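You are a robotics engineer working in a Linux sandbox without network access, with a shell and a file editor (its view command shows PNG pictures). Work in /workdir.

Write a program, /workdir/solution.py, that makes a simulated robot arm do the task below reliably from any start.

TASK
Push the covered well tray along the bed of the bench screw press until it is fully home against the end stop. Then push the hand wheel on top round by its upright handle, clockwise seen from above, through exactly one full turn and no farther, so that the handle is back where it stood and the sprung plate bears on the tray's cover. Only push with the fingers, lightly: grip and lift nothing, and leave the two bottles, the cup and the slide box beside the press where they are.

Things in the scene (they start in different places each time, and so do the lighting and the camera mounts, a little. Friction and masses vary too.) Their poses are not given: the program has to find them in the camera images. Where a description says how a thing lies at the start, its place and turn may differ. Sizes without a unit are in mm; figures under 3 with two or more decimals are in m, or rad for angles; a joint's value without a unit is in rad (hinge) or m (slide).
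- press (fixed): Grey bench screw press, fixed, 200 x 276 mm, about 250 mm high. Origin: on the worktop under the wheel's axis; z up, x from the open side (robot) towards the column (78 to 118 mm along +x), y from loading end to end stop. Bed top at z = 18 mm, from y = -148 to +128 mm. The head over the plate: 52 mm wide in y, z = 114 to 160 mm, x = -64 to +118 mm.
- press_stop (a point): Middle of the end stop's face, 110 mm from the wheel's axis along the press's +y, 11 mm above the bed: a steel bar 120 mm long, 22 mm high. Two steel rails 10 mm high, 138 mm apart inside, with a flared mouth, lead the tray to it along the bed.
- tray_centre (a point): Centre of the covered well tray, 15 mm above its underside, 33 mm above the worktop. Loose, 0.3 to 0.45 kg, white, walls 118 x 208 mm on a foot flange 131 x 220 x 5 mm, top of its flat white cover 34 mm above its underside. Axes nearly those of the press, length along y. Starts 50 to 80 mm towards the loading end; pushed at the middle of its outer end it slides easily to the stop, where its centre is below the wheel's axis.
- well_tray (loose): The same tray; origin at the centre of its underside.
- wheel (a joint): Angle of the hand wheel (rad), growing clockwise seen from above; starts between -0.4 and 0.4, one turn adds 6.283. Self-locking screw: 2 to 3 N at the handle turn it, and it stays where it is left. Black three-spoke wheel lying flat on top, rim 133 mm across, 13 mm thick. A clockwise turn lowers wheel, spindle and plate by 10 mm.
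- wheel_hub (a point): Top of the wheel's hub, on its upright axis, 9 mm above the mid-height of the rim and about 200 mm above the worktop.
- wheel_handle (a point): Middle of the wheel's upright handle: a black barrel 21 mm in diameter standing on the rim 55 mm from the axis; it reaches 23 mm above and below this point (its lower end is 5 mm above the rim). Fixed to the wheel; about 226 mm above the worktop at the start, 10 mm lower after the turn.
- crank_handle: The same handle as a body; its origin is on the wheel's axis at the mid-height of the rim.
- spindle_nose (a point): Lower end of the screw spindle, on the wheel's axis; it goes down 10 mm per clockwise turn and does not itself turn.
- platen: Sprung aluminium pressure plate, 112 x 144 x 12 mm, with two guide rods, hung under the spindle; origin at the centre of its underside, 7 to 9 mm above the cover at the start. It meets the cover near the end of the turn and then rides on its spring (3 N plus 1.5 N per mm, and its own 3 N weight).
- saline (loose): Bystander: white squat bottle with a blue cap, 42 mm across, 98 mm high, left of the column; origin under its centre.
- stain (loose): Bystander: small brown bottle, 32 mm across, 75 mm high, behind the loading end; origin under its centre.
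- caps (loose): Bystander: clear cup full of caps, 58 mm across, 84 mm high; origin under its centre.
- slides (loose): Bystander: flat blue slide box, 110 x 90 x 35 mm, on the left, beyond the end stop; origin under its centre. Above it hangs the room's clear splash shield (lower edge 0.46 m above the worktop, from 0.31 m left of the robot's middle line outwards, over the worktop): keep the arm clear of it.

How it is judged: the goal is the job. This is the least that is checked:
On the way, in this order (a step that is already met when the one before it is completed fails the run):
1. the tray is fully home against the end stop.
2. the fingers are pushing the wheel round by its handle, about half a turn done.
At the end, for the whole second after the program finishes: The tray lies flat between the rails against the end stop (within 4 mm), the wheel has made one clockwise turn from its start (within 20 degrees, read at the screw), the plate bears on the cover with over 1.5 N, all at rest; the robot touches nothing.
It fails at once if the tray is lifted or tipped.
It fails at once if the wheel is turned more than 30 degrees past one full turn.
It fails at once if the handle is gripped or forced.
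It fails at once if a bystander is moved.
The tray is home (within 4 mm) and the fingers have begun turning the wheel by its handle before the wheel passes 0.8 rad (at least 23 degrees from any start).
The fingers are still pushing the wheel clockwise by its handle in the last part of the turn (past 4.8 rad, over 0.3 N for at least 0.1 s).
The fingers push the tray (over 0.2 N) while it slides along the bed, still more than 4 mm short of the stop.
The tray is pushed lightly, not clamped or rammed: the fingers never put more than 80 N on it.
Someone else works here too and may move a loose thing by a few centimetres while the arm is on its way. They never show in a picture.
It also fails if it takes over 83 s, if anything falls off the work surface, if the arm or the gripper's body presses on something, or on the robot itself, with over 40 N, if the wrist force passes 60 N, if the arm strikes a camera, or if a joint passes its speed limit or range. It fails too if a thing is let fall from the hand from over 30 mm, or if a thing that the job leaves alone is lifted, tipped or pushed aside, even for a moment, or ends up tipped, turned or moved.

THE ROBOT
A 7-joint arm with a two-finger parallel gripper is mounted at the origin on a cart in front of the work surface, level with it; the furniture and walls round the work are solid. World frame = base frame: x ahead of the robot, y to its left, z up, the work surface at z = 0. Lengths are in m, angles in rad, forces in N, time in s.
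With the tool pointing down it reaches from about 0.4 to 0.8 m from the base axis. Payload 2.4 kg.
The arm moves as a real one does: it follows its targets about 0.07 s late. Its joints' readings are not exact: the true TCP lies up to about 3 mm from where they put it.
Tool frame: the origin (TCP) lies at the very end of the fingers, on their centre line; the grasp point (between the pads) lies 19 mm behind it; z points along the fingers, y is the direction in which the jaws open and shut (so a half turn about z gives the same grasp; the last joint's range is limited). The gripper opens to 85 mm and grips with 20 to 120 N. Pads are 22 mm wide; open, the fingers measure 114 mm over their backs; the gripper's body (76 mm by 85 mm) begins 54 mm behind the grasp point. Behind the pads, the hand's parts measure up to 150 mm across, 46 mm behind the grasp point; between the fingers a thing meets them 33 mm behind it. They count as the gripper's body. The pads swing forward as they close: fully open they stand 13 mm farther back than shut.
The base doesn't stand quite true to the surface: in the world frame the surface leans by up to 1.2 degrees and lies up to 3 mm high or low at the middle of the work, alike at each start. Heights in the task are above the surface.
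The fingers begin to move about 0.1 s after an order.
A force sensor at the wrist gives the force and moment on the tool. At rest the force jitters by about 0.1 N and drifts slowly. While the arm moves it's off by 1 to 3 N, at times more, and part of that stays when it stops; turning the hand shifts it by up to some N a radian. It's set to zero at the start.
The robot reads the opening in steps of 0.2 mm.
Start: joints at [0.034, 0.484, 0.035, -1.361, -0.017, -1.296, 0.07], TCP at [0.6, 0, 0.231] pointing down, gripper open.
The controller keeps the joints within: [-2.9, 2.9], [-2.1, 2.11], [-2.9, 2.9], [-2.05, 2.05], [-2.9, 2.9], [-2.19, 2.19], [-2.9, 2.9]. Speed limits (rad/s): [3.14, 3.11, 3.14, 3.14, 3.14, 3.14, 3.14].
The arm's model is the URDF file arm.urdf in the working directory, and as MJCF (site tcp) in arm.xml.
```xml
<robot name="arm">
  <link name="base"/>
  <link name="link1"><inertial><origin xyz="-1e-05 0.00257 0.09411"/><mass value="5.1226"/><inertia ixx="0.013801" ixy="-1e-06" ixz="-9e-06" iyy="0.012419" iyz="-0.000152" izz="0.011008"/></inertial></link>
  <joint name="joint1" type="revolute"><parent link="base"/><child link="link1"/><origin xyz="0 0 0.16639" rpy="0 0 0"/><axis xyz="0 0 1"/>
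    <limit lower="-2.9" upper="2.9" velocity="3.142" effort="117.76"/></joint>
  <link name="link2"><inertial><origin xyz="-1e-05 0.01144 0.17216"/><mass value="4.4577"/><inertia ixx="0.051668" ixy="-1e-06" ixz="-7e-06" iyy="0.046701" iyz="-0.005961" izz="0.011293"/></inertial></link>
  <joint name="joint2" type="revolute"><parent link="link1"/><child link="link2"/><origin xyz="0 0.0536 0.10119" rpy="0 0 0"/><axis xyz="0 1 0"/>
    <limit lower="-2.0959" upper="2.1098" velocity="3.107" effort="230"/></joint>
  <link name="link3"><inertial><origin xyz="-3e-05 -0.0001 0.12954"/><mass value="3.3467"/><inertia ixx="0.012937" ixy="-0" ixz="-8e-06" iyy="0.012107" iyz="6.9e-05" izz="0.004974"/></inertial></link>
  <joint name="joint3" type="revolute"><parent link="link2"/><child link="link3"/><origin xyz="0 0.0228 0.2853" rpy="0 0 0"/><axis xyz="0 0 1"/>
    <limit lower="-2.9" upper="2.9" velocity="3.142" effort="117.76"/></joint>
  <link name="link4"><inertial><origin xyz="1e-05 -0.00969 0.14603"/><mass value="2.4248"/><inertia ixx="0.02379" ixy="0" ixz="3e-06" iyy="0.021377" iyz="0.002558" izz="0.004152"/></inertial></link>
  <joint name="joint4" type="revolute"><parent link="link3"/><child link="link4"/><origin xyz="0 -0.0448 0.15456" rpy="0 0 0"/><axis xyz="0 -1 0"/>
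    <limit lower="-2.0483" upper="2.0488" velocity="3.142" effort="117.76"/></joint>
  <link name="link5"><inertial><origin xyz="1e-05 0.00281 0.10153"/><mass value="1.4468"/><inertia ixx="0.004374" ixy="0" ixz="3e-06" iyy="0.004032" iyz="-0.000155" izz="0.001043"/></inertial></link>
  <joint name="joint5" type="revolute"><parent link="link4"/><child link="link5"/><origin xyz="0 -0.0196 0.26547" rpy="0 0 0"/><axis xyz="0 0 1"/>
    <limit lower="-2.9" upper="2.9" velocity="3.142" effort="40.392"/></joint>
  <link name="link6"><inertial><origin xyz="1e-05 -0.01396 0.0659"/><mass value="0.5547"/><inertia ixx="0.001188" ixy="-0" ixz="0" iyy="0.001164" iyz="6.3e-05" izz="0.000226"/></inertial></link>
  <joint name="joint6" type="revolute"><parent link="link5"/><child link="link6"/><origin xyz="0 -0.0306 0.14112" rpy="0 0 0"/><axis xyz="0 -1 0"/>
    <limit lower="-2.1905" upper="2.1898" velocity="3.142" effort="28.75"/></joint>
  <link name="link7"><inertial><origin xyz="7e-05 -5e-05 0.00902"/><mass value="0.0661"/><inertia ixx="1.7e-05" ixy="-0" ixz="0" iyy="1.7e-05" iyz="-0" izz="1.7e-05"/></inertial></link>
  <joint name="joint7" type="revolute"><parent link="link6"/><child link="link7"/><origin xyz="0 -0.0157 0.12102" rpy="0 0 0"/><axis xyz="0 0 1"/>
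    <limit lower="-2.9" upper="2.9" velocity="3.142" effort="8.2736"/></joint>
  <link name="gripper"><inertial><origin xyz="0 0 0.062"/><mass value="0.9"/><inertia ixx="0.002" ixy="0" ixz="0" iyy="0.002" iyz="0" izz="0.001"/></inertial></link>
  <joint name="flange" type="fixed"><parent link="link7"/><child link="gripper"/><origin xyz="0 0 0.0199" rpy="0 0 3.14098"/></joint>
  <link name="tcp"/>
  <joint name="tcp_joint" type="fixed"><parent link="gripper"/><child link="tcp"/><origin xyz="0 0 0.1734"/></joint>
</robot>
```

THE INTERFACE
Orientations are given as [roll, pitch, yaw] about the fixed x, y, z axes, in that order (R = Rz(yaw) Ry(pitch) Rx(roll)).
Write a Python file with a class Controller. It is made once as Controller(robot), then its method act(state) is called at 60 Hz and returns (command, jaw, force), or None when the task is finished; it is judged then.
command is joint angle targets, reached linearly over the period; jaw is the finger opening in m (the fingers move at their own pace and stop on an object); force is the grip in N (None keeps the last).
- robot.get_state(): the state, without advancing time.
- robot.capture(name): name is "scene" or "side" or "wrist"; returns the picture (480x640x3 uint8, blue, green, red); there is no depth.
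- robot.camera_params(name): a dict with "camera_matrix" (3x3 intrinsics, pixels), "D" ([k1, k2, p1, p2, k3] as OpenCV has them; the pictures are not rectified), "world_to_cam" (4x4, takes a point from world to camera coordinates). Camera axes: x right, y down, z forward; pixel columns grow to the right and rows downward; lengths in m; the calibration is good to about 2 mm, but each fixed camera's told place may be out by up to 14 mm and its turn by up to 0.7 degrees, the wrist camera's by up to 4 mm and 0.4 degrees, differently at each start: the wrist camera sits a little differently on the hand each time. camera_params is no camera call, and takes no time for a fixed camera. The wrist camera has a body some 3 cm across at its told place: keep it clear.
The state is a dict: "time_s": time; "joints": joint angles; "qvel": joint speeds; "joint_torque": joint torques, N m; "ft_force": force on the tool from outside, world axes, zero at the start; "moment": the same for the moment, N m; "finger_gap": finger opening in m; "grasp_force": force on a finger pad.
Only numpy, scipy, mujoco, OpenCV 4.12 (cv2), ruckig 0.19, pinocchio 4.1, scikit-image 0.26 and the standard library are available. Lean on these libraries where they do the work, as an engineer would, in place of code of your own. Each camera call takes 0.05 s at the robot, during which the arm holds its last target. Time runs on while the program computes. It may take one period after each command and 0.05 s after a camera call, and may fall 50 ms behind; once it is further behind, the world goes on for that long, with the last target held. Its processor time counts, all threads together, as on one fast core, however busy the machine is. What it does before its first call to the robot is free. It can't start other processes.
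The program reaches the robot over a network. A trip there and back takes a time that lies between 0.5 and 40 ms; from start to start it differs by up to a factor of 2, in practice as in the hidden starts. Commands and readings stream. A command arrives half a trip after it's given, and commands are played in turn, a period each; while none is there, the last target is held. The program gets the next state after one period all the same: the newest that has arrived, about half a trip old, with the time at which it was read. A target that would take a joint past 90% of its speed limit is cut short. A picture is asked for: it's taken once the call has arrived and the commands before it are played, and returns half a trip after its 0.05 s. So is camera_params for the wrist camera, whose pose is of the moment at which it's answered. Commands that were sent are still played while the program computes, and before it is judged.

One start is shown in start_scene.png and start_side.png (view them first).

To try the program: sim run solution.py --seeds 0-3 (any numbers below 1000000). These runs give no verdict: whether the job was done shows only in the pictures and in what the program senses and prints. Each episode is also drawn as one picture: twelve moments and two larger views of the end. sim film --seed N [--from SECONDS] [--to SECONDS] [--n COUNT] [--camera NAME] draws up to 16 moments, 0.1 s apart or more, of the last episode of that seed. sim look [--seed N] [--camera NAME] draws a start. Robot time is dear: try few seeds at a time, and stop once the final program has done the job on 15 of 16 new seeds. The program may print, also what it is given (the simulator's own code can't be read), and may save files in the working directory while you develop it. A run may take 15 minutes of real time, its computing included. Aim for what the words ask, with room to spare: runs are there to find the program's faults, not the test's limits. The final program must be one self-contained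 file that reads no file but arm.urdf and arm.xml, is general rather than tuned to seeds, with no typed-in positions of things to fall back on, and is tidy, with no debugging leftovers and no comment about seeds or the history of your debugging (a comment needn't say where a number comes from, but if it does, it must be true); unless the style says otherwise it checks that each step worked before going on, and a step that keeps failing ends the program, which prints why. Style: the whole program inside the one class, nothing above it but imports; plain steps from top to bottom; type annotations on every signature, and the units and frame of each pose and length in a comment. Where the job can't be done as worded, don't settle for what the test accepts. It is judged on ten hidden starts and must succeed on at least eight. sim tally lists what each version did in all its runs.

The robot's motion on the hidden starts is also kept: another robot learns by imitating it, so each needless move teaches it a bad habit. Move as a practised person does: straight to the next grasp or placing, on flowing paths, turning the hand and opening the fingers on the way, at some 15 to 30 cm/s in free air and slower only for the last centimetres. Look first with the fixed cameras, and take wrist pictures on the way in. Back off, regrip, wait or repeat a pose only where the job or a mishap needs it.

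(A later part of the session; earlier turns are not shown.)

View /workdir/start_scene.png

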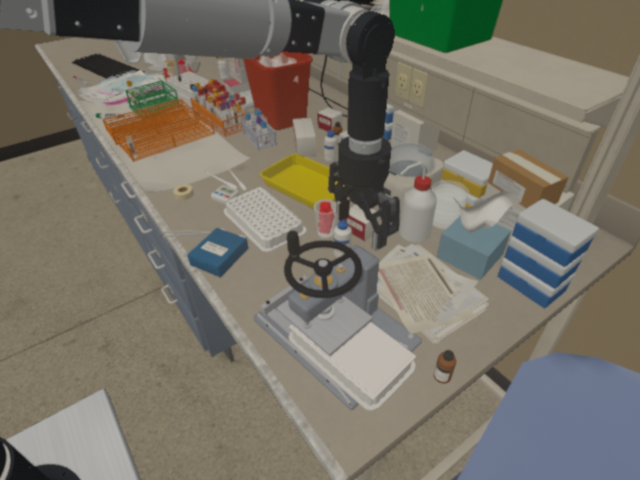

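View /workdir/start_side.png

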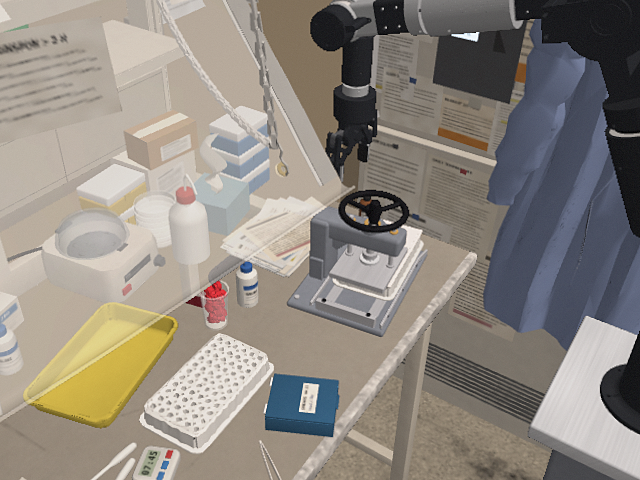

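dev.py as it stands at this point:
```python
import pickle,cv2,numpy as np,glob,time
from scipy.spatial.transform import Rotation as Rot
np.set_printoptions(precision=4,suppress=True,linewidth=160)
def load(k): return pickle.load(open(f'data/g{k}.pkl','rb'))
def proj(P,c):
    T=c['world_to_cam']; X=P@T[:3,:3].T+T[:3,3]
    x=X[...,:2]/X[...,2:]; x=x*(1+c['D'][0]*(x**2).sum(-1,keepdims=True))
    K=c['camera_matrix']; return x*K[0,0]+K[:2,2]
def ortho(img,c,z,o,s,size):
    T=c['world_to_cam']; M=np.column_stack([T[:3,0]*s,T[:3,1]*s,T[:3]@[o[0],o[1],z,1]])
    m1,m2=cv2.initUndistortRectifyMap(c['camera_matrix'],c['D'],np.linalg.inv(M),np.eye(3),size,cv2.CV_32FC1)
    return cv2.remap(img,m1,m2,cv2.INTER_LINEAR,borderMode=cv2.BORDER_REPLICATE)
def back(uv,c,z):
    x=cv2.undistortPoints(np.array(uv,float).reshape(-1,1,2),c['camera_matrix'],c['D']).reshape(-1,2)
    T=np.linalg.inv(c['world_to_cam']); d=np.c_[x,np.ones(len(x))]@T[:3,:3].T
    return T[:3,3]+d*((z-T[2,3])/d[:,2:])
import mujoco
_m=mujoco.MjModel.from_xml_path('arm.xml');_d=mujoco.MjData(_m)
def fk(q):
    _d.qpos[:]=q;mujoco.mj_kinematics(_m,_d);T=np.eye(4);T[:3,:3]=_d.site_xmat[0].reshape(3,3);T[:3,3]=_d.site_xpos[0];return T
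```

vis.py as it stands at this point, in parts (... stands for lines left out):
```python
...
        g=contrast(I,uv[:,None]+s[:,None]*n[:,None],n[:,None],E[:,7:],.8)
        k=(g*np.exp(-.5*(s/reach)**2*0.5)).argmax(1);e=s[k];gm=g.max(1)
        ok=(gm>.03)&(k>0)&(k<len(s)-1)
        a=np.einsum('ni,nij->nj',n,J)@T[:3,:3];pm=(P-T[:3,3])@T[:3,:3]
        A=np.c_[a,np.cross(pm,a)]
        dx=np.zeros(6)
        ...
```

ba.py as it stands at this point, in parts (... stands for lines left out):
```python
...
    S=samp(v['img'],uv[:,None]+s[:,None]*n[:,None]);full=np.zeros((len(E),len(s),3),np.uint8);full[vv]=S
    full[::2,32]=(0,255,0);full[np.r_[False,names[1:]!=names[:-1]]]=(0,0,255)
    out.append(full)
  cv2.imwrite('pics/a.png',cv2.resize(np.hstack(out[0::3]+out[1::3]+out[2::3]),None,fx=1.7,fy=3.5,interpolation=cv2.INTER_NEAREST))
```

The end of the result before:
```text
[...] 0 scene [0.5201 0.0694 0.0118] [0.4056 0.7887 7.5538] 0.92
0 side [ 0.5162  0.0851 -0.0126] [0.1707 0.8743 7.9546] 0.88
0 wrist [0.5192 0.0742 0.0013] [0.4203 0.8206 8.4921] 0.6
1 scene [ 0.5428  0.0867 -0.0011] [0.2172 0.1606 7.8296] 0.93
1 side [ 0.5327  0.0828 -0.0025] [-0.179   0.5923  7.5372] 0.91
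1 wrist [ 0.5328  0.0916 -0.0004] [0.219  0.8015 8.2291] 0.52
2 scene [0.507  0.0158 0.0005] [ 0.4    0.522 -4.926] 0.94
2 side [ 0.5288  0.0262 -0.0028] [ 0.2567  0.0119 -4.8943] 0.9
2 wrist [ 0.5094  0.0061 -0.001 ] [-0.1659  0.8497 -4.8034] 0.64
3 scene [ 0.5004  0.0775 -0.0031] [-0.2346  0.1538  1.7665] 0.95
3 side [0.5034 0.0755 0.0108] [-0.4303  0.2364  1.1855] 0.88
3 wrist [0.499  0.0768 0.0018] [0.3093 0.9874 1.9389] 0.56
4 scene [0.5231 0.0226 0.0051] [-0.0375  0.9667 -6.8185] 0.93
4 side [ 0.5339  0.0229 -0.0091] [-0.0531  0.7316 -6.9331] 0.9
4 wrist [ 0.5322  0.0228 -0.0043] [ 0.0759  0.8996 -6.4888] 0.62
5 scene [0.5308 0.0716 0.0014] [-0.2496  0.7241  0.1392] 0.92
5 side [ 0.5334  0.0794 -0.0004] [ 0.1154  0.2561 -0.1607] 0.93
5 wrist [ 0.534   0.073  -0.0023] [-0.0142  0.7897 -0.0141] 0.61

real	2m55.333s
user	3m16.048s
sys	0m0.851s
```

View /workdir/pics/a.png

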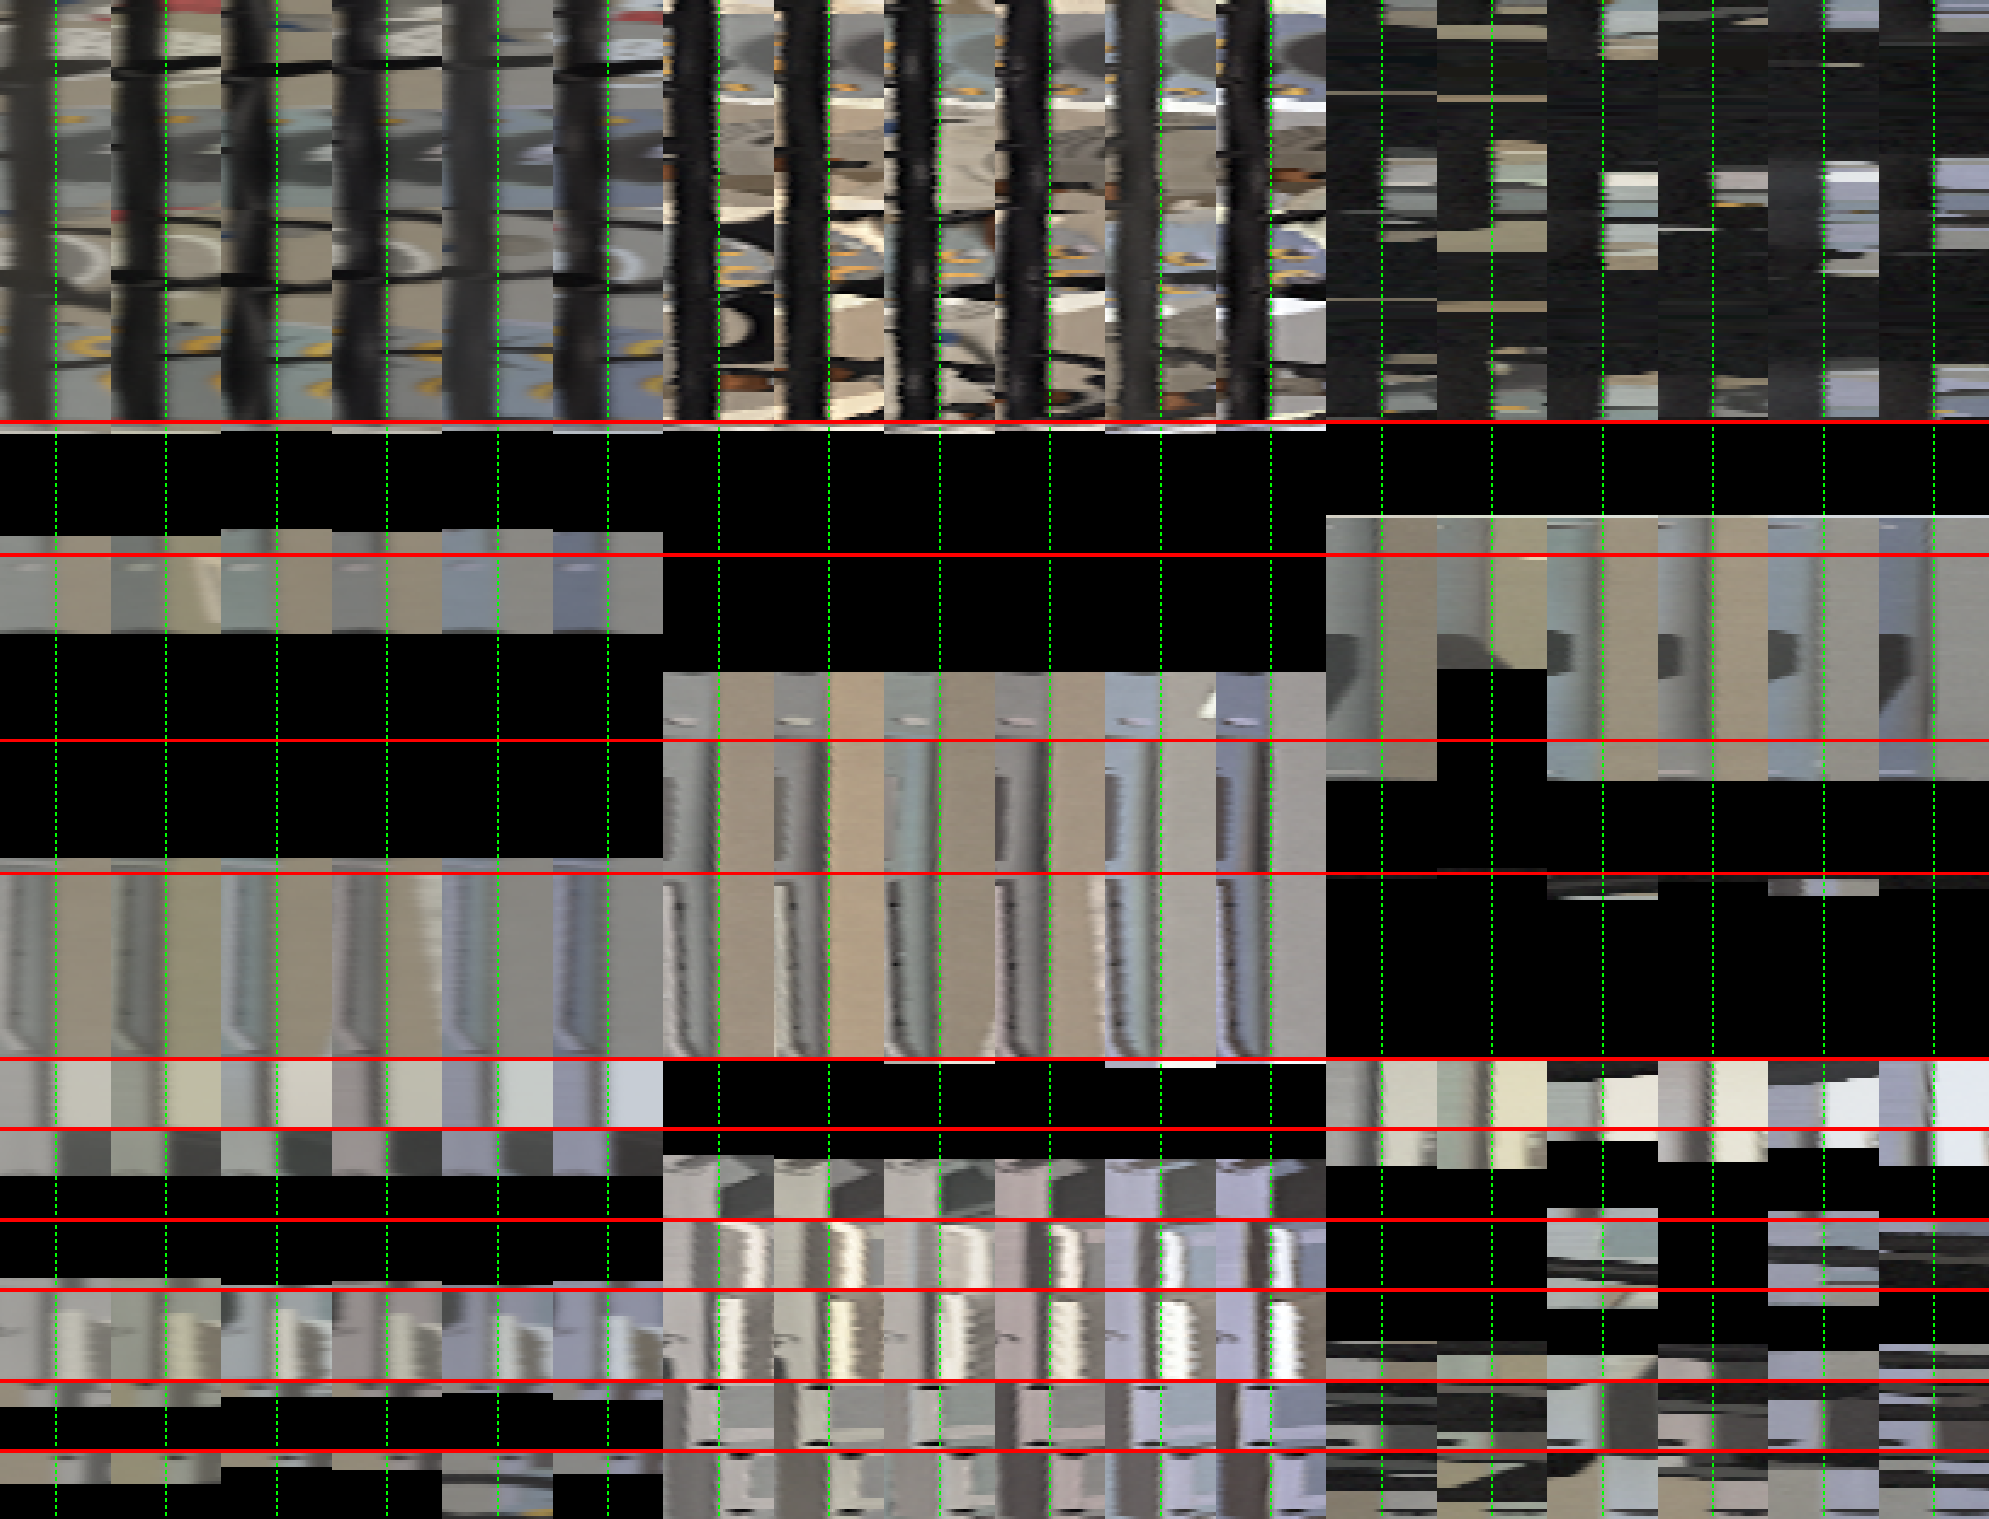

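```bash
cd /workdir; cat > solution.py <<'E'
from collections.abc import Generator
from typing import Any

import cv2
import mujoco
import numpy as np
from ruckig import InputParameter, Ruckig, Trajectory
from scipy.interpolate import BPoly
from scipy.optimize import brentq
from scipy.spatial.transform import Rotation


class Controller:
    """Pushes the tray home with the shut fingers, then pushes the wheel round once.

    Units are m, rad, s and N unless a comment says mm or px. A 4x4 matrix named
    a_from_b takes points from frame b to frame a.
    Press frame: origin on the worktop under the wheel's axis, x to the column,
        y to the end stop, z up. Bearings run anticlockwise from its x axis.
    Hand pose: six numbers in the press frame, the TCP's position (m) and the
        rotation vector (rad) that turns the hand from pointing straight down.
    Edges: one row per outline point in the part's own frame: position (m), unit
        tangent, radius of the rod it outlines (m), and whether the picture is
        brighter (+1), darker (-1) or either (0) to the right of the tangent.
    View: a camera's parameters together with its picture.
    """

    Command = tuple[np.ndarray, float, float]
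    View = dict[str, np.ndarray]

    PERIOD = 1 / 60  # s
    TRIES = 3

    # The press and the tray: m, press frame.
    RIM_Z = 0.191  # mid-height of the rim before the turn
    HANDLE_Z = 0.226  # middle of the handle before the turn
    HANDLE_ORBIT = 0.055  # wheel's axis to handle's axis
    HANDLE_RADIUS = 0.0105
    LEAD = 0.010  # drop of the wheel per turn
    TRAY_END_Y = -0.104  # the tray's outer wall when it is home

    # The shut fingertips: half sizes in m along the tool's x and y.
    TIP = np.array([0.011, 0.008])

    # The hand's path: m and rad, press frame.
    PUSH_Z = 0.035  # between the tray's flange and its cover
    PUSH_TILT = 0.26  # leans the gripper's body away from the wheel
    LOOK_Z = 0.105  # where the wrist camera checks the tray on the way down
    STAND_OFF = 0.030  # the fingers come down this far behind the tray
    SEAT_ZONE = 0.006  # the stop is felt for within this of where it was seen
    FINGER_ORBIT = 0.062  # outside the handle's orbit, so that friction cannot wedge it
    RUN_UP = 0.22  # arc between joining the orbit and meeting the handle

    # Speeds in m/s, forces in N.
    FREE_SPEED = 0.25
    TURN_SPEED = 0.13
    PUSH_SPEED = 0.07
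    TOUCH_SPEED = 0.045
    SEAT_SPEED = 0.010
    SEAT_FORCE = 4.0
    BUMP_FORCE = 15.0
    GRIP_FORCE = 20.0

    # What counts as done.
    TRAY_TOLERANCE = 0.004  # m along the bed
    TURN_TOLERANCE = np.radians(8)  # rad

    def __init__(self, robot: Any) -> None:
        cv2.setNumThreads(1)
        self.robot = robot
        self.model = mujoco.MjModel.from_xml_path("arm.xml")
        self.data = mujoco.MjData(self.model)
        self.state = robot.get_state()
        self.joints = np.array(self.state["joints"])  # rad, the last target sent
        self.posture = self.joints.copy()  # rad, which the elbow stays near
        self.hand = np.zeros(6)  # hand pose of the last target
        self.speed = 0.0  # m/s along the path
        self.world_from_press = np.eye(4)
        self.wrist_from_tool = np.eye(4)
        self.camera_from_press: dict[str, np.ndarray] = {}  # for each fixed camera
        self.lenses: dict[str, dict[str, np.ndarray]] = {}
        self.steps = self.job()

    def act(self, state: dict[str, Any]) -> Command | None:
        self.state = state
        try:
            return next(self.steps, None)
        except RuntimeError as reason:
            print(f"Stopped: {reason}.")
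            return None

    # ---------------------------------------------------------------- the job

    def job(self) -> Generator[Command, None, None]:
        # 1. Find the press, the handle and the tray.
        views = self.find_press()
        start = self.see_handle(views, np.radians(np.arange(0, 360, 3)), None)  # bearing, rad
        tray = self.see_tray(views["scene"], self.camera_from_press["scene"])  # m from home

        # 2. Push the tray home, and see on reaching the handle that it is still there.
        for _ in range(self.TRIES):
            seated = yield from self.push_tray(tray)
            if seated:
                yield from self.rise_to_handle(start)
            else:
                yield from self.lift_away(np.array([0, -0.02, 0.10]))
            tray = self.see_tray(self.look("scene"), self.camera_from_press["scene"])
            if seated and tray > -self.TRAY_TOLERANCE:
                break
        else:
            raise RuntimeError(f"the tray does not seat, {-1000 * tray:.0f} mm from the stop")

        # 3. Push the wheel round, and see how far it has gone.
        turned = 0.0  # rad, clockwise
        for attempt in range(self.TRIES):
            if attempt > 0:
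                yield from self.drop_behind_handle(start, turned)
            yield from self.turn_wheel(start, turned)
            views = {name: self.look(name) for name in self.camera_from_press}
            turned = start - self.see_handle(views, start - np.radians(np.arange(-30, 420, 3)), start)
            if turned > 2 * np.pi - self.TURN_TOLERANCE:
                break

        # 4. Check the result.
        tray = self.see_tray(views["scene"], self.camera_from_press["scene"])
        result = f"wheel turned {np.degrees(turned):.0f} degrees, tray {-1000 * tray:.1f} mm from the stop"
        if abs(turned - 2 * np.pi) > self.TURN_TOLERANCE or tray < -self.TRAY_TOLERANCE:
            raise RuntimeError(f"the job is not done: {result}")
        print(f"Done: {result}.")

    def find_press(self) -> dict[str, View]:
        """Places the press with the fixed cameras, then exactly with the wrist camera."""
        self.lenses = {name: self.robot.camera_params(name) for name in ("scene", "side", "wrist")}
        world_from_tool = self.tool_pose(self.joints)
        for _ in range(self.TRIES):
            views = {name: self.look(name) for name in ("scene", "side")}
            wrist = self.look("wrist")

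            # Each fixed camera: the ring of the wheel, then the press's turn about it.
            hubs, turns, shares = [], [], []
            for name, view in views.items():
                hubs.append(self.see_ring(view))
                guess = view["world_to_cam"] @ self.transform([*hubs[-1], 0, 0, 0, 0])
                yaws = guess @ self.grid(0, 0, 0, 0, 0, np.radians(np.arange(-45, 46, 1.5)))
                guess = yaws[self.score(view, self.press_edges(guess), yaws, 2).argmax()]
                pose, share = self.fit(view, self.press_edges(guess), guess, 0.01, 0.02, (4, 4, 3, 2, 2))
                self.camera_from_press[name] = pose
                turns.append(view["world_to_cam"][:3, :3].T @ pose[:3, :3])
                shares.append(share)

            # The wrist camera's true seat on the hand, from the finger pads in its picture.
            pads = self.pad_edges(self.state["finger_gap"])
            steps = np.arange(-0.005, 0.0051, 0.001)  # m, tool frame
            seats = wrist["world_to_cam"] @ world_from_tool @ self.grid(steps, steps, steps[1::2], 0, 0, 0)
            guess = seats[self.score(wrist, pads, seats, 3).argmax()]
            self.wrist_from_tool, share = self.fit(wrist, pads, guess, 0.003, 0.002, (6, 4, 3, 2))
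            wrist_from_world = self.wrist_from_tool @ np.linalg.inv(world_from_tool)
            shares.append(share)

            # The press in the wrist picture, near where the fixed cameras put it.
            turn = Rotation.from_matrix(turns).mean().as_rotvec()
            guess = wrist_from_world @ self.transform([*np.mean(hubs, axis=0), 0, *turn])
            steps = np.arange(-0.024, 0.0241, 0.003)  # m, press frame
            places = guess @ self.grid(steps, steps, 0, 0, 0, 0)
            guess = places[self.score(wrist, self.press_edges(guess), places, 6).argmax()]
            pose, share = self.fit(wrist, self.press_edges(guess), guess, 0.01, 0.02, (12, 12, 8, 5, 3, 3))
            self.world_from_press = np.linalg.inv(wrist_from_world) @ pose
            shares.append(share)

            self.shares = shares
            if min(shares) > 0.3:
                tool = np.linalg.inv(self.world_from_press) @ world_from_tool  # press frame
                self.hand = np.r_[tool[:3, 3], Rotation.from_matrix(tool[:3, :3] * [1, -1, -1]).as_rotvec()]
                return views
        raise RuntimeError("the press cannot be made out in the pictures")

    def push_tray(self, tray: float) -> Generator[Command, None, bool]:
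        """Pushes the tray from `tray` (m from home along y); true if the stop was felt."""
        home = self.TRAY_END_Y - self.TIP[1]  # TCP's y with the tray home, m, press frame

        def behind(y: float, z: float) -> np.ndarray:  # m, press frame -> hand pose
            return np.array([0, y, z, self.PUSH_TILT, 0, 0])

        # Out over the loading end and down, shutting the fingers and leaning the hand.
        y = home + tray - self.STAND_OFF
        path = self.curve(self.hand, behind(y, self.hand[2]), behind(y, self.LOOK_Z))
        if not (yield from self.follow(path, self.FREE_SPEED, 0.10)):
            return False

        # Look again, as the tray may have been moved, and swing in behind it.
        view = self.look("wrist")
        tool_from_world = np.linalg.inv(self.tool_pose(self.robot.get_state()["joints"]))
        touch = home + self.see_tray(view, self.wrist_from_tool @ tool_from_world @ self.world_from_press)
        wide = touch - self.STAND_OFF
        path = self.curve(self.hand, behind(y, self.LOOK_Z - 0.015), behind(wide, self.LOOK_Z - 0.035),
                          behind(wide, self.PUSH_Z), behind(touch - 0.004, self.PUSH_Z))
        if not (yield from self.follow(path, 0.15, self.TOUCH_SPEED)):
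            return False

        # Slide it along the bed, and creep the last millimetres until the stop is felt.
        path = self.curve(self.hand, behind(home - self.SEAT_ZONE, self.PUSH_Z))
        if not (yield from self.follow(path, self.PUSH_SPEED, self.SEAT_SPEED)):
            return False
        path = self.curve(self.hand, behind(home + self.SEAT_ZONE, self.PUSH_Z))
        return not (yield from self.follow(path, self.SEAT_SPEED, 0, self.SEAT_FORCE))

    def rise_to_handle(self, start: float) -> Generator[Command, None, None]:
        """From the seated tray up round the rim and into the orbit, behind the handle at bearing `start`."""
        entry = self.orbit(start, np.array([-self.RUN_UP]), self.lag(start))[0]
        along = np.array([entry[1], -entry[0], 0, 0, 0, 0]) / self.FINGER_ORBIT  # clockwise tangent
        back = self.hand + [0, -0.035, 0, 0, 0, 0]
        high = np.array([entry[0] / 2, back[1], entry[2] + 0.02, self.PUSH_TILT / 2, 0, 0])
        path = self.curve(self.hand, back, high, entry - 0.07 * along + [0, 0, 0.005, 0, 0, 0], entry)
        if not (yield from self.follow(path, self.FREE_SPEED, self.TOUCH_SPEED)):
            yield from self.lift_away(np.array([0, -0.02, 0]))
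            raise RuntimeError("the hand met something on its way up to the wheel")

    def turn_wheel(self, start: float, turned: float) -> Generator[Command, None, None]:
        """Pushes the handle on from `turned` (rad past bearing `start`) to one full turn, and lets go."""
        first, last = self.lag(start - turned), self.lag(start)
        run_up = self.orbit(start, np.linspace(turned - self.RUN_UP, turned, 20), first)
        circle = self.orbit(start, np.linspace(turned, 2 * np.pi, 400), np.linspace(first, last, 400))
        if (yield from self.follow(run_up, self.TOUCH_SPEED, self.TOUCH_SPEED)):
            yield from self.follow(circle, self.TURN_SPEED, 0)
        back = np.array([-self.hand[1], self.hand[0], 0]) / self.FINGER_ORBIT  # anticlockwise tangent
        yield from self.lift_away(0.012 * back + [0, 0, 0.06])

    def drop_behind_handle(self, start: float, turned: float) -> Generator[Command, None, None]:
        """From above the wheel down into the orbit, behind a handle left `turned` (rad) past `start`."""
        entry = self.orbit(start, np.array([turned - self.RUN_UP]), self.lag(start - turned))[0]
        above = np.r_[entry[:2], self.hand[2], entry[3:]]
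        yield from self.follow(self.curve(self.hand, above), self.FREE_SPEED, 0)
        if not (yield from self.follow(self.curve(above, entry), self.PUSH_SPEED, 0)):
            yield from self.lift_away(np.array([0, 0, 0.04]))
            raise RuntimeError("the fingers cannot get down behind the handle")

    def lift_away(self, shift: np.ndarray) -> Generator[Command, None, None]:
        """Leaves a contact by `shift` (m, press frame), sideways first and then up."""
        end = self.hand + np.r_[shift, 0, 0, 0]
        path = self.curve(self.hand, np.r_[end[:2], self.hand[2:]], end)
        yield from self.follow(path, self.FREE_SPEED, 0, np.inf)

    # ----------------------------------------------------------------- motion

    def orbit(self, start: float, turned: np.ndarray, lag: float | np.ndarray) -> np.ndarray:
        """Hand poses `lag` (rad) behind a handle that is `turned` (rad) past bearing `start`."""
        bearing = start - turned + lag
        z = self.HANDLE_Z + 0.002 - self.LEAD * turned / (2 * np.pi)  # m, press frame
        return np.c_[self.FINGER_ORBIT * np.cos(bearing), self.FINGER_ORBIT * np.sin(bearing), z,
                     np.zeros((len(turned), 3))]

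    def lag(self, bearing: float) -> float:
        """Arc (rad) by which the TCP trails the handle at `bearing` when the fingertips touch it."""
        def gap(arc: float) -> float:  # rad -> m between fingertips and handle
            apart = self.HANDLE_ORBIT * np.exp(1j * bearing) - self.FINGER_ORBIT * np.exp(1j * (bearing + arc))
            return np.linalg.norm(np.maximum(np.abs([apart.real, apart.imag]) - self.TIP, 0)) - self.HANDLE_RADIUS

        return brentq(gap, 0, 1)

    @staticmethod
    def curve(*poses: np.ndarray) -> np.ndarray:
        """Hand poses along the Bezier curve that has the given hand poses as control points."""
        return BPoly(np.array(poses)[:, None], [0, 1])(np.linspace(0, 1, 200))

    def follow(self, path: np.ndarray, top_speed: float, end_speed: float,
               force_limit: float = BUMP_FORCE) -> Generator[Command, None, bool]:
        """Moves along `path` (hand poses); false if the force changed by `force_limit` and stopped it."""
        lengths = np.r_[0, np.cumsum(np.linalg.norm(np.diff(path[:, :3], axis=0), axis=1))]  # m
        request, timing = InputParameter(1), Trajectory(1)
        request.current_velocity = [self.speed]
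        request.target_position, request.target_velocity = [lengths[-1]], [end_speed]
        request.max_velocity, request.max_acceleration, request.max_jerk = [top_speed], [0.7], [6.0]
        Ruckig(1).calculate(request, timing)
        force = np.array(self.state["ft_force"])  # N, world frame
        ticks = max(1, round(timing.duration / self.PERIOD))
        for time in np.linspace(0, timing.duration, ticks + 1)[1:]:
            distance = timing.at_time(time)[0][0]
            self.hand = np.array([np.interp(distance, lengths, column) for column in path.T])
            yield self.command()
            if np.linalg.norm(self.state["ft_force"] - force) > force_limit:
                self.speed = 0.0
                return False
        self.speed = end_speed
        return True

    def command(self) -> Command:
        """Joint targets for self.hand, with the fingers shut."""
        goal = self.world_from_press @ self.transform(self.hand) * [1, -1, -1, 1]  # tool in the world frame
        jacobian = np.zeros((6, 7))
        for _ in range(3):
            tool = self.tool_pose(self.joints)
            mujoco.mj_comPos(self.model, self.data)
            mujoco.mj_jacSite(self.model, self.data, jacobian[:3], jacobian[3:], self.model.site("tcp").id)
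            error = np.r_[goal[:3, 3] - tool[:3, 3], Rotation.from_matrix(goal[:3, :3] @ tool[:3, :3].T).as_rotvec()]
            relax = 0.02 * (self.posture - self.joints)
            self.joints = self.joints + relax + np.linalg.pinv(jacobian) @ (error - jacobian @ relax)
        if np.any(np.abs(self.joints) > np.abs(self.model.jnt_range).min(axis=1) - 0.01):
            raise RuntimeError("the path leaves the arm's reach")
        return self.joints, 0.0, self.GRIP_FORCE

    def tool_pose(self, joints: np.ndarray) -> np.ndarray:
        """world_from_tool (m) at `joints` (rad)."""
        self.data.qpos[:] = joints
        mujoco.mj_kinematics(self.model, self.data)
        site = self.data.site("tcp")
        return np.r_[np.c_[site.xmat.reshape(3, 3), site.xpos], [[0, 0, 0, 1]]]

    @staticmethod
    def transform(poses: np.ndarray | list[float]) -> np.ndarray:
        """4x4 matrices for rows of shift (m) and rotation vector (rad)."""
        poses = np.array(poses, float)
        matrices = np.tile(np.eye(4), poses.shape[:-1] + (1, 1))
        matrices[..., :3, :3] = Rotation.from_rotvec(poses[..., 3:]).as_matrix()
        matrices[..., :3, 3] = poses[..., :3]
        return matrices

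    def grid(self, *axes: float | np.ndarray) -> np.ndarray:
        """4x4 matrices for all combinations of three shifts (m) and three rotations (rad)."""
        return self.transform(np.stack(np.meshgrid(*axes, indexing="ij"), axis=-1).reshape(-1, 6))

    # ----------------------------------------------------------------- seeing

    def look(self, camera: str) -> View:
        picture = self.robot.capture(camera).astype(np.float32) / 128
        return {**self.lenses[camera], "picture": cv2.GaussianBlur(picture, (0, 0), 0.7)}

    def see_ring(self, view: View) -> np.ndarray:
        """Centre of the wheel's black rim: x, y in m, world frame."""
        cell, corner, size = 0.002, np.array([0.3, -0.4]), (300, 400)  # the arm's reach, m and cells
        to_camera = view["world_to_cam"][:3]
        plane = np.c_[cell * to_camera[:, :2], to_camera @ [*corner, self.RIM_Z, 1]]
        maps = cv2.initUndistortRectifyMap(view["camera_matrix"], view["D"], np.linalg.inv(plane), np.eye(3),
                                           size, cv2.CV_32FC1)
        grey = np.log(cv2.cvtColor(view["picture"], cv2.COLOR_BGR2GRAY) + 0.1)
        from_above = cv2.remap(grey, *maps, cv2.INTER_LINEAR, borderMode=cv2.BORDER_REPLICATE)
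        ring = np.abs(cell * np.hypot(*np.mgrid[-42:43, -42:43]) - 0.060) < 0.008
        match = cv2.matchTemplate(from_above, -ring.astype(np.float32), cv2.TM_CCOEFF_NORMED)
        return corner + cell * (np.array(cv2.minMaxLoc(match)[3]) + 42)

    def see_handle(self, views: dict[str, View], bearings: np.ndarray, start: float | None) -> float:
        """The handle's bearing (rad) among `bearings`; given `start`, the wheel has sunk by its turn since."""
        edges = self.wheel_edges()
        for gap in (2, 1):  # px, coarse then fine
            wheels = np.zeros((len(bearings), 6))  # m and rad, press frame
            wheels[:, 2] = 0 if start is None else self.LEAD * (bearings - start) / (2 * np.pi)
            wheels[:, 5] = bearings
            scores = sum(self.score(view, edges, self.camera_from_press[name] @ self.transform(wheels), gap)
                         for name, view in views.items())
            best = bearings[scores.argmax()]
            bearings = best + np.radians(np.arange(-6, 6.1, 0.25))
        self.hscore = scores.max()
        if scores.max() < 0.2 * len(views):
            raise RuntimeError("the wheel's handle cannot be made out in the pictures")
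        return best

    def see_tray(self, view: View, camera_from_press: np.ndarray) -> float:
        """The tray's place along the bed: m from home along the press's y, negative when short of it."""
        edges = np.r_[self.line((-50, -104, 52), (50, -104, 52), -1),  # end of the cover
                      self.line((-45, -110, 22), (45, -110, 22), -1, spacing=15)]  # end of the flange
        offsets = np.arange(-0.135, 0.008, 0.0005)
        scores = self.score(view, edges, camera_from_press @ self.grid(0, offsets, 0, 0, 0, 0), 1.5)
        self.tscore = scores
        if scores.max() < 0.2:
            raise RuntimeError("the tray cannot be made out in the picture")
        return offsets[scores.argmax()]

    def score(self, view: View, edges: np.ndarray, poses: np.ndarray, gap: float) -> np.ndarray:
        """How well `edges` match the picture, up to 1, under each of `poses` (camera from part)."""
        _, pixels, normals, _ = self.project(view, edges, poses)
        return np.tanh(self.contrast(view, pixels, normals * gap, edges[:, 7]) / 0.3).mean(axis=1)

    def fit(self, view: View, edges: np.ndarray, guess: np.ndarray, shift_sd: float, turn_sd: float,
            reaches: tuple[int, ...]) -> tuple[np.ndarray, float]:
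        """Refines `guess` (camera from part), good to `shift_sd` (m) and `turn_sd` (rad), by snapping
        `edges` to the picture within each of `reaches` (px). Also gives the share of edges that snapped."""
        prior = np.repeat([shift_sd, turn_sd], 3) ** -2.0
        change, pose = np.zeros(6), guess  # m and rad, the part's frame
        for reach in reaches:
            points, pixels, normals, slopes = self.project(view, edges, pose)
            offsets = np.arange(-reach, reach + 0.1, 0.25)  # px along each normal
            probes = pixels + offsets[:, None, None] * normals
            contrast = self.contrast(view, probes, 0.8 * normals, edges[:, 7])
            peak = (contrast * np.exp(-0.25 * (offsets[:, None] / reach) ** 2)).argmax(axis=0)
            found = (contrast.max(axis=0) > 0.03) & (peak > 0) & (peak < len(offsets) - 1)
            by_shift = np.einsum("ni,nij->nj", normals, slopes) @ pose[:3, :3]
            jacobian = np.c_[by_shift, np.cross((points - pose[:3, 3]) @ pose[:3, :3], by_shift)]
            misses = offsets[peak]  # px
            for _ in range(8):
                weighted = jacobian.T * 0.3 * found / (1 + (4 * misses / reach) ** 2) ** 2
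                step = np.linalg.solve(weighted @ jacobian + np.diag(prior), weighted @ offsets[peak] - prior * change)
                misses = offsets[peak] - jacobian @ step
            change += step
            pose = guess @ self.transform(change)
        return pose, np.mean(found & (np.abs(misses) < 1))

    @staticmethod
    def project(view: View, edges: np.ndarray, poses: np.ndarray) -> tuple[np.ndarray, ...]:
        """For `edges` under `poses` (camera from part): their points (m, camera frame), pixels,
        unit normals in the picture, and the pixels' derivatives by the points (px/m)."""
        turns = np.swapaxes(poses[..., :3, :3], -1, -2)
        points = edges[:, :3] @ turns + poses[..., None, :3, 3]
        normals = np.cross(points, edges[:, 3:6] @ turns)
        points = points + edges[:, 6:7] * normals / np.linalg.norm(normals, axis=-1, keepdims=True)
        normals = normals[..., :2] / np.linalg.norm(normals[..., :2], axis=-1, keepdims=True)
        pixels, slopes = cv2.projectPoints(points.reshape(-1, 3), np.zeros(3), np.zeros(3),
                                           view["camera_matrix"], view["D"])
        return points, pixels.reshape(normals.shape), normals, slopes[:, 3:6].reshape(normals.shape + (3,))

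    @staticmethod
    def contrast(view: View, pixels: np.ndarray, reach: np.ndarray, signs: np.ndarray) -> np.ndarray:
        """The step in the picture from `pixels` - `reach` to `pixels` + `reach` (px), in the sense of `signs`."""
        after, before = (cv2.remap(view["picture"], (pixels + side * reach).astype(np.float32), None,
                                   cv2.INTER_LINEAR, borderMode=cv2.BORDER_REPLICATE) for side in (1, -1))
        step = after - before
        return np.where(signs == 0, np.sqrt(np.mean(step ** 2, axis=-1)), signs * step.mean(axis=-1))

    # ----------------------------------------------- the parts' outlines, in mm

    @staticmethod
    def line(start: tuple[float, ...], end: tuple[float, ...], sign: int,
             radius: float = 0, spacing: float = 5) -> np.ndarray:
        """Edges along a straight line; all lengths in mm, in the part's frame."""
        span = np.subtract(end, start)
        count = max(1, int(np.linalg.norm(span) / spacing))
        points = start + span * (np.arange(count)[:, None] + 0.5) / count
        return np.c_[points / 1000, np.tile([*span / np.linalg.norm(span), radius / 1000, sign], (count, 1))]

    def rod(self, start: tuple[float, ...], end: tuple[float, ...], radius: float) -> np.ndarray:
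        """Edges on both sides of a black rod; all lengths in mm, in the part's frame."""
        return np.r_[self.line(start, end, 1, radius), self.line(end, start, 1, radius)]

    def rim_edges(self, count: int) -> np.ndarray:
        """The wheel's rim as `count` points on each side, press frame."""
        bearings = np.linspace(0, 2 * np.pi, count, endpoint=False)
        cos, sin, one = np.cos(bearings), np.sin(bearings), np.ones(count)
        return np.vstack([np.c_[0.0596 * cos, 0.0596 * sin, self.RIM_Z * one, -way * sin, way * cos, 0 * one,
                                0.0064 * one, one] for way in (1, -1)])

    def wheel_edges(self) -> np.ndarray:
        """Rim, spokes and handle in the press frame, with the handle at bearing 0."""
        spokes = [self.rod((20 * cos, 20 * sin, 191), (50 * cos, 50 * sin, 191), 4.5)
                  for cos, sin in ((1, 0), (-0.5, 0.866), (-0.5, -0.866))]
        return np.vstack([self.rim_edges(15), *spokes, self.rod((55, 0, 207), (55, 0, 245), 10)])

    def press_edges(self, camera_from_press: np.ndarray) -> np.ndarray:
        """Rim, end stop, bed and plate in the press frame, as far as the camera can see them."""
        eye = np.linalg.inv(camera_from_press)[:3, 3]  # m, press frame
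        parts = [self.rim_edges(60), *(self.line((-56, y, 40), (56, y, 40), 0) for y in (110, 122))]
        for x0, x1, y0, y1, low, high in ((-80, 120, -148, 128, 8, 14), (-55.5, 55.5, -71.5, 71.5, 63, 73)):
            corners = [(x0, y0), (x1, y0), (x1, y1), (x0, y1), (x0, y0)]
            facing = (eye[1] < y0 / 1000, eye[0] > x1 / 1000, eye[1] > y1 / 1000, eye[0] < x0 / 1000)
            for start, end, near in zip(corners, corners[1:], facing):
                z = low if near else high  # a slab's outline is its lower edge on the near side
                parts.append(self.line((*start, z), (*end, z), int(near))[1:-1])
        edges = np.vstack(parts)

        # Opposite corners of the head, column, plate, stop and the tray's track, which hide edges.
        boxes = np.array([[(-63, -25, 115), (117, 25, 159)], [(79, -32, 19), (117, 32, 159)],
                          [(-54, -70, 62), (54, 70, 70)], [(-59, 111, 19), (59, 120, 39)],
                          [(-61, -186, 21), (61, 53, 51)]]) / 1000
        points = edges[:, None, None, :3]
        crossings = (boxes - points) / (eye - points)
        enter, leave = crossings.min(axis=2).max(axis=2), crossings.max(axis=2).min(axis=2)
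        return edges[~np.any((enter < leave) & (leave > 0), axis=1)]

    def pad_edges(self, opening: float) -> np.ndarray:
        """The grey flanks of the two open finger pads (`opening` in m), tool frame."""
        inner, outer = 500 * opening + 1.3, 500 * opening + 6.3
        x, root, tip = 11, -50.5, -17.7
        parts = []
        for side in (1, -1):
            a, b, c, d = ((x, side * y, z) for y, z in ((inner, root), (inner, tip), (outer, tip), (outer, root)))
            parts += [self.line(a, b, -side, spacing=2), self.line(b, c, 0, spacing=1),
                      self.line(c, d, 0, spacing=2), self.line(d, a, side, spacing=1)]
        return np.vstack(parts)
E
cat > off.py <<'E'
from dev import *
import solution,sys
class Fake:
    def __init__(s,d): s.d=d
    def get_state(s): return s.d['s0']
    def capture(s,n): return s.d[n][0]
    def camera_params(s,n): return s.d[n][1]
def draw(C,img,view,E,T,f):
    o=cv2.resize(img,None,fx=f,fy=f,interpolation=cv2.INTER_CUBIC) if img.shape[0]==480 else img
    _,uv,n,_=C.project(view,E,T)
    for u,m,s in zip(uv,n,E[:,7]):
        if abs(u).max()>2000: continue
        p=((u+.5)*f-.5)*16;cv2.circle(o,tuple(int(v) for v in p),20,(0,255,0),-1,cv2.LINE_AA,4)
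        if s: cv2.line(o,tuple(int(v) for v in p),tuple(int(v) for v in p+s*m*80),(0,0,255),1,cv2.LINE_AA,4)
    return o
if __name__=='__main__':
  rows=[]
  for k in range(len(glob.glob('data/g*'))):
    d=load(k);C=solution.Controller(Fake(d));t=time.process_time()
    views=C.find_press();a=C.see_handle(views,np.radians(np.arange(0,360,3)),None);y=C.see_tray(views['scene'],C.camera_from_press['scene']);ts=C.tscore.max();t=time.process_time()-t
    each=[np.degrees(C.see_handle({n:v},np.radians(np.arange(0,360,3)),None)) for n,v in views.items()]
    W=C.world_from_press;Tt=C.tool_pose(C.joints);wv=C.look('wrist');wp=C.wrist_from_tool@np.linalg.inv(Tt)@W
    told=np.linalg.inv(wv['world_to_cam']@Tt);got=np.linalg.inv(C.wrist_from_tool)
    print(k,W[:3,3],np.degrees(Rot.from_matrix(W[:3,:3]).as_rotvec()).round(2),np.round(C.shares,2),'cam',(1000*(got-told)[:3,3]).round(1),np.degrees(Rot.from_matrix(got[:3,:3]@told[:3,:3].T).as_rotvec()).round(2),'h',np.degrees(a).round(1),np.round(each,1),round(C.hscore,2),'tray',round(y*1000,1),round(ts,2),round(1000*C.see_tray(wv,wp),1),C.tscore.max().round(2),round(t,2))
    o=draw(C,d['wrist'][0],wv,C.pad_edges(d['s0']['finger_gap']),C.wrist_from_tool,2);o=draw(C,o,wv,C.wheel_edges(),wp@C.transform([0,0,0,0,0,a]),2)
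    P=C.camera_from_press['scene'];s=draw(C,d['scene'][0],views['scene'],C.wheel_edges(),P@C.transform([0,0,0,0,0,a]),4)
    u=(C.project(views['scene'],C.rim_edges(8),P)[1].mean(0)*4).astype(int)
    rows.append(np.hstack([o[480:],s[u[1]-240:u[1]+240,u[0]-240:u[0]+240]]))
  cv2.imwrite('pics/a.png',np.vstack(rows[-6::2]))
E
python off.py
```

View /workdir/pics/a.png

```text
0 [0.5221 0.0701 0.0003] [0.44 0.83 8.52] [0.75 0.89 0.48 0.58] cam [3.3 4.3 0.5] [-0.  0. -0.] h 147.5 [149.8 146.5] 0.79 tray -65.0 0.79 -63.0 0.7 0.47
1 [ 0.5354  0.0929 -0.0013] [0.16 0.83 8.35] [0.95 0.91 0.35 0.56] cam [ 3.1 -1.2  0. ] [-0.  0.  0.] h 128.5 [129.2 128. ] 0.7 tray -67.5 0.72 -68.0 0.73 0.54
2 [ 0.5145  0.0017 -0.0001] [-0.17  0.87 -4.8 ] [0.95 0.94 0.35 0.7 ] cam [ 5.5  4.5 -1.5] [ 0. -0. -0.] h 135.8 [135.8 135.8] 0.64 tray -59.5 0.91 -58.5 0.58 0.39
3 [0.5011 0.0725 0.0006] [0.33 1.01 2.  ] [0.96 0.91 0.37 0.54] cam [2.5 4.6 0.7] [-0.  0. -0.] h 120.8 [120.8 120.8] 0.68 tray -67.0 0.87 -59.5 0.62 0.31
4 [ 0.534   0.0181 -0.0005] [ 0.04  0.92 -6.48] [0.96 0.95 0.38 0.66] cam [ 2.1  4.6 -4.4] [ 0.  0. -0.] h 115.0 [115.  114.8] 0.58 tray -69.0 0.91 -68.0 0.53 0.41
5 [ 0.5335  0.0694 -0.0063] [-0.02  0.81  0.04] [0.95 0.95 0.38 0.62] cam [-0.2  3.8  3.3] [ 0. -0. -0.] h 135.0 [135.2 134.2] 0.71 tray -71.0 0.91 -70.5 0.46 0.26
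```

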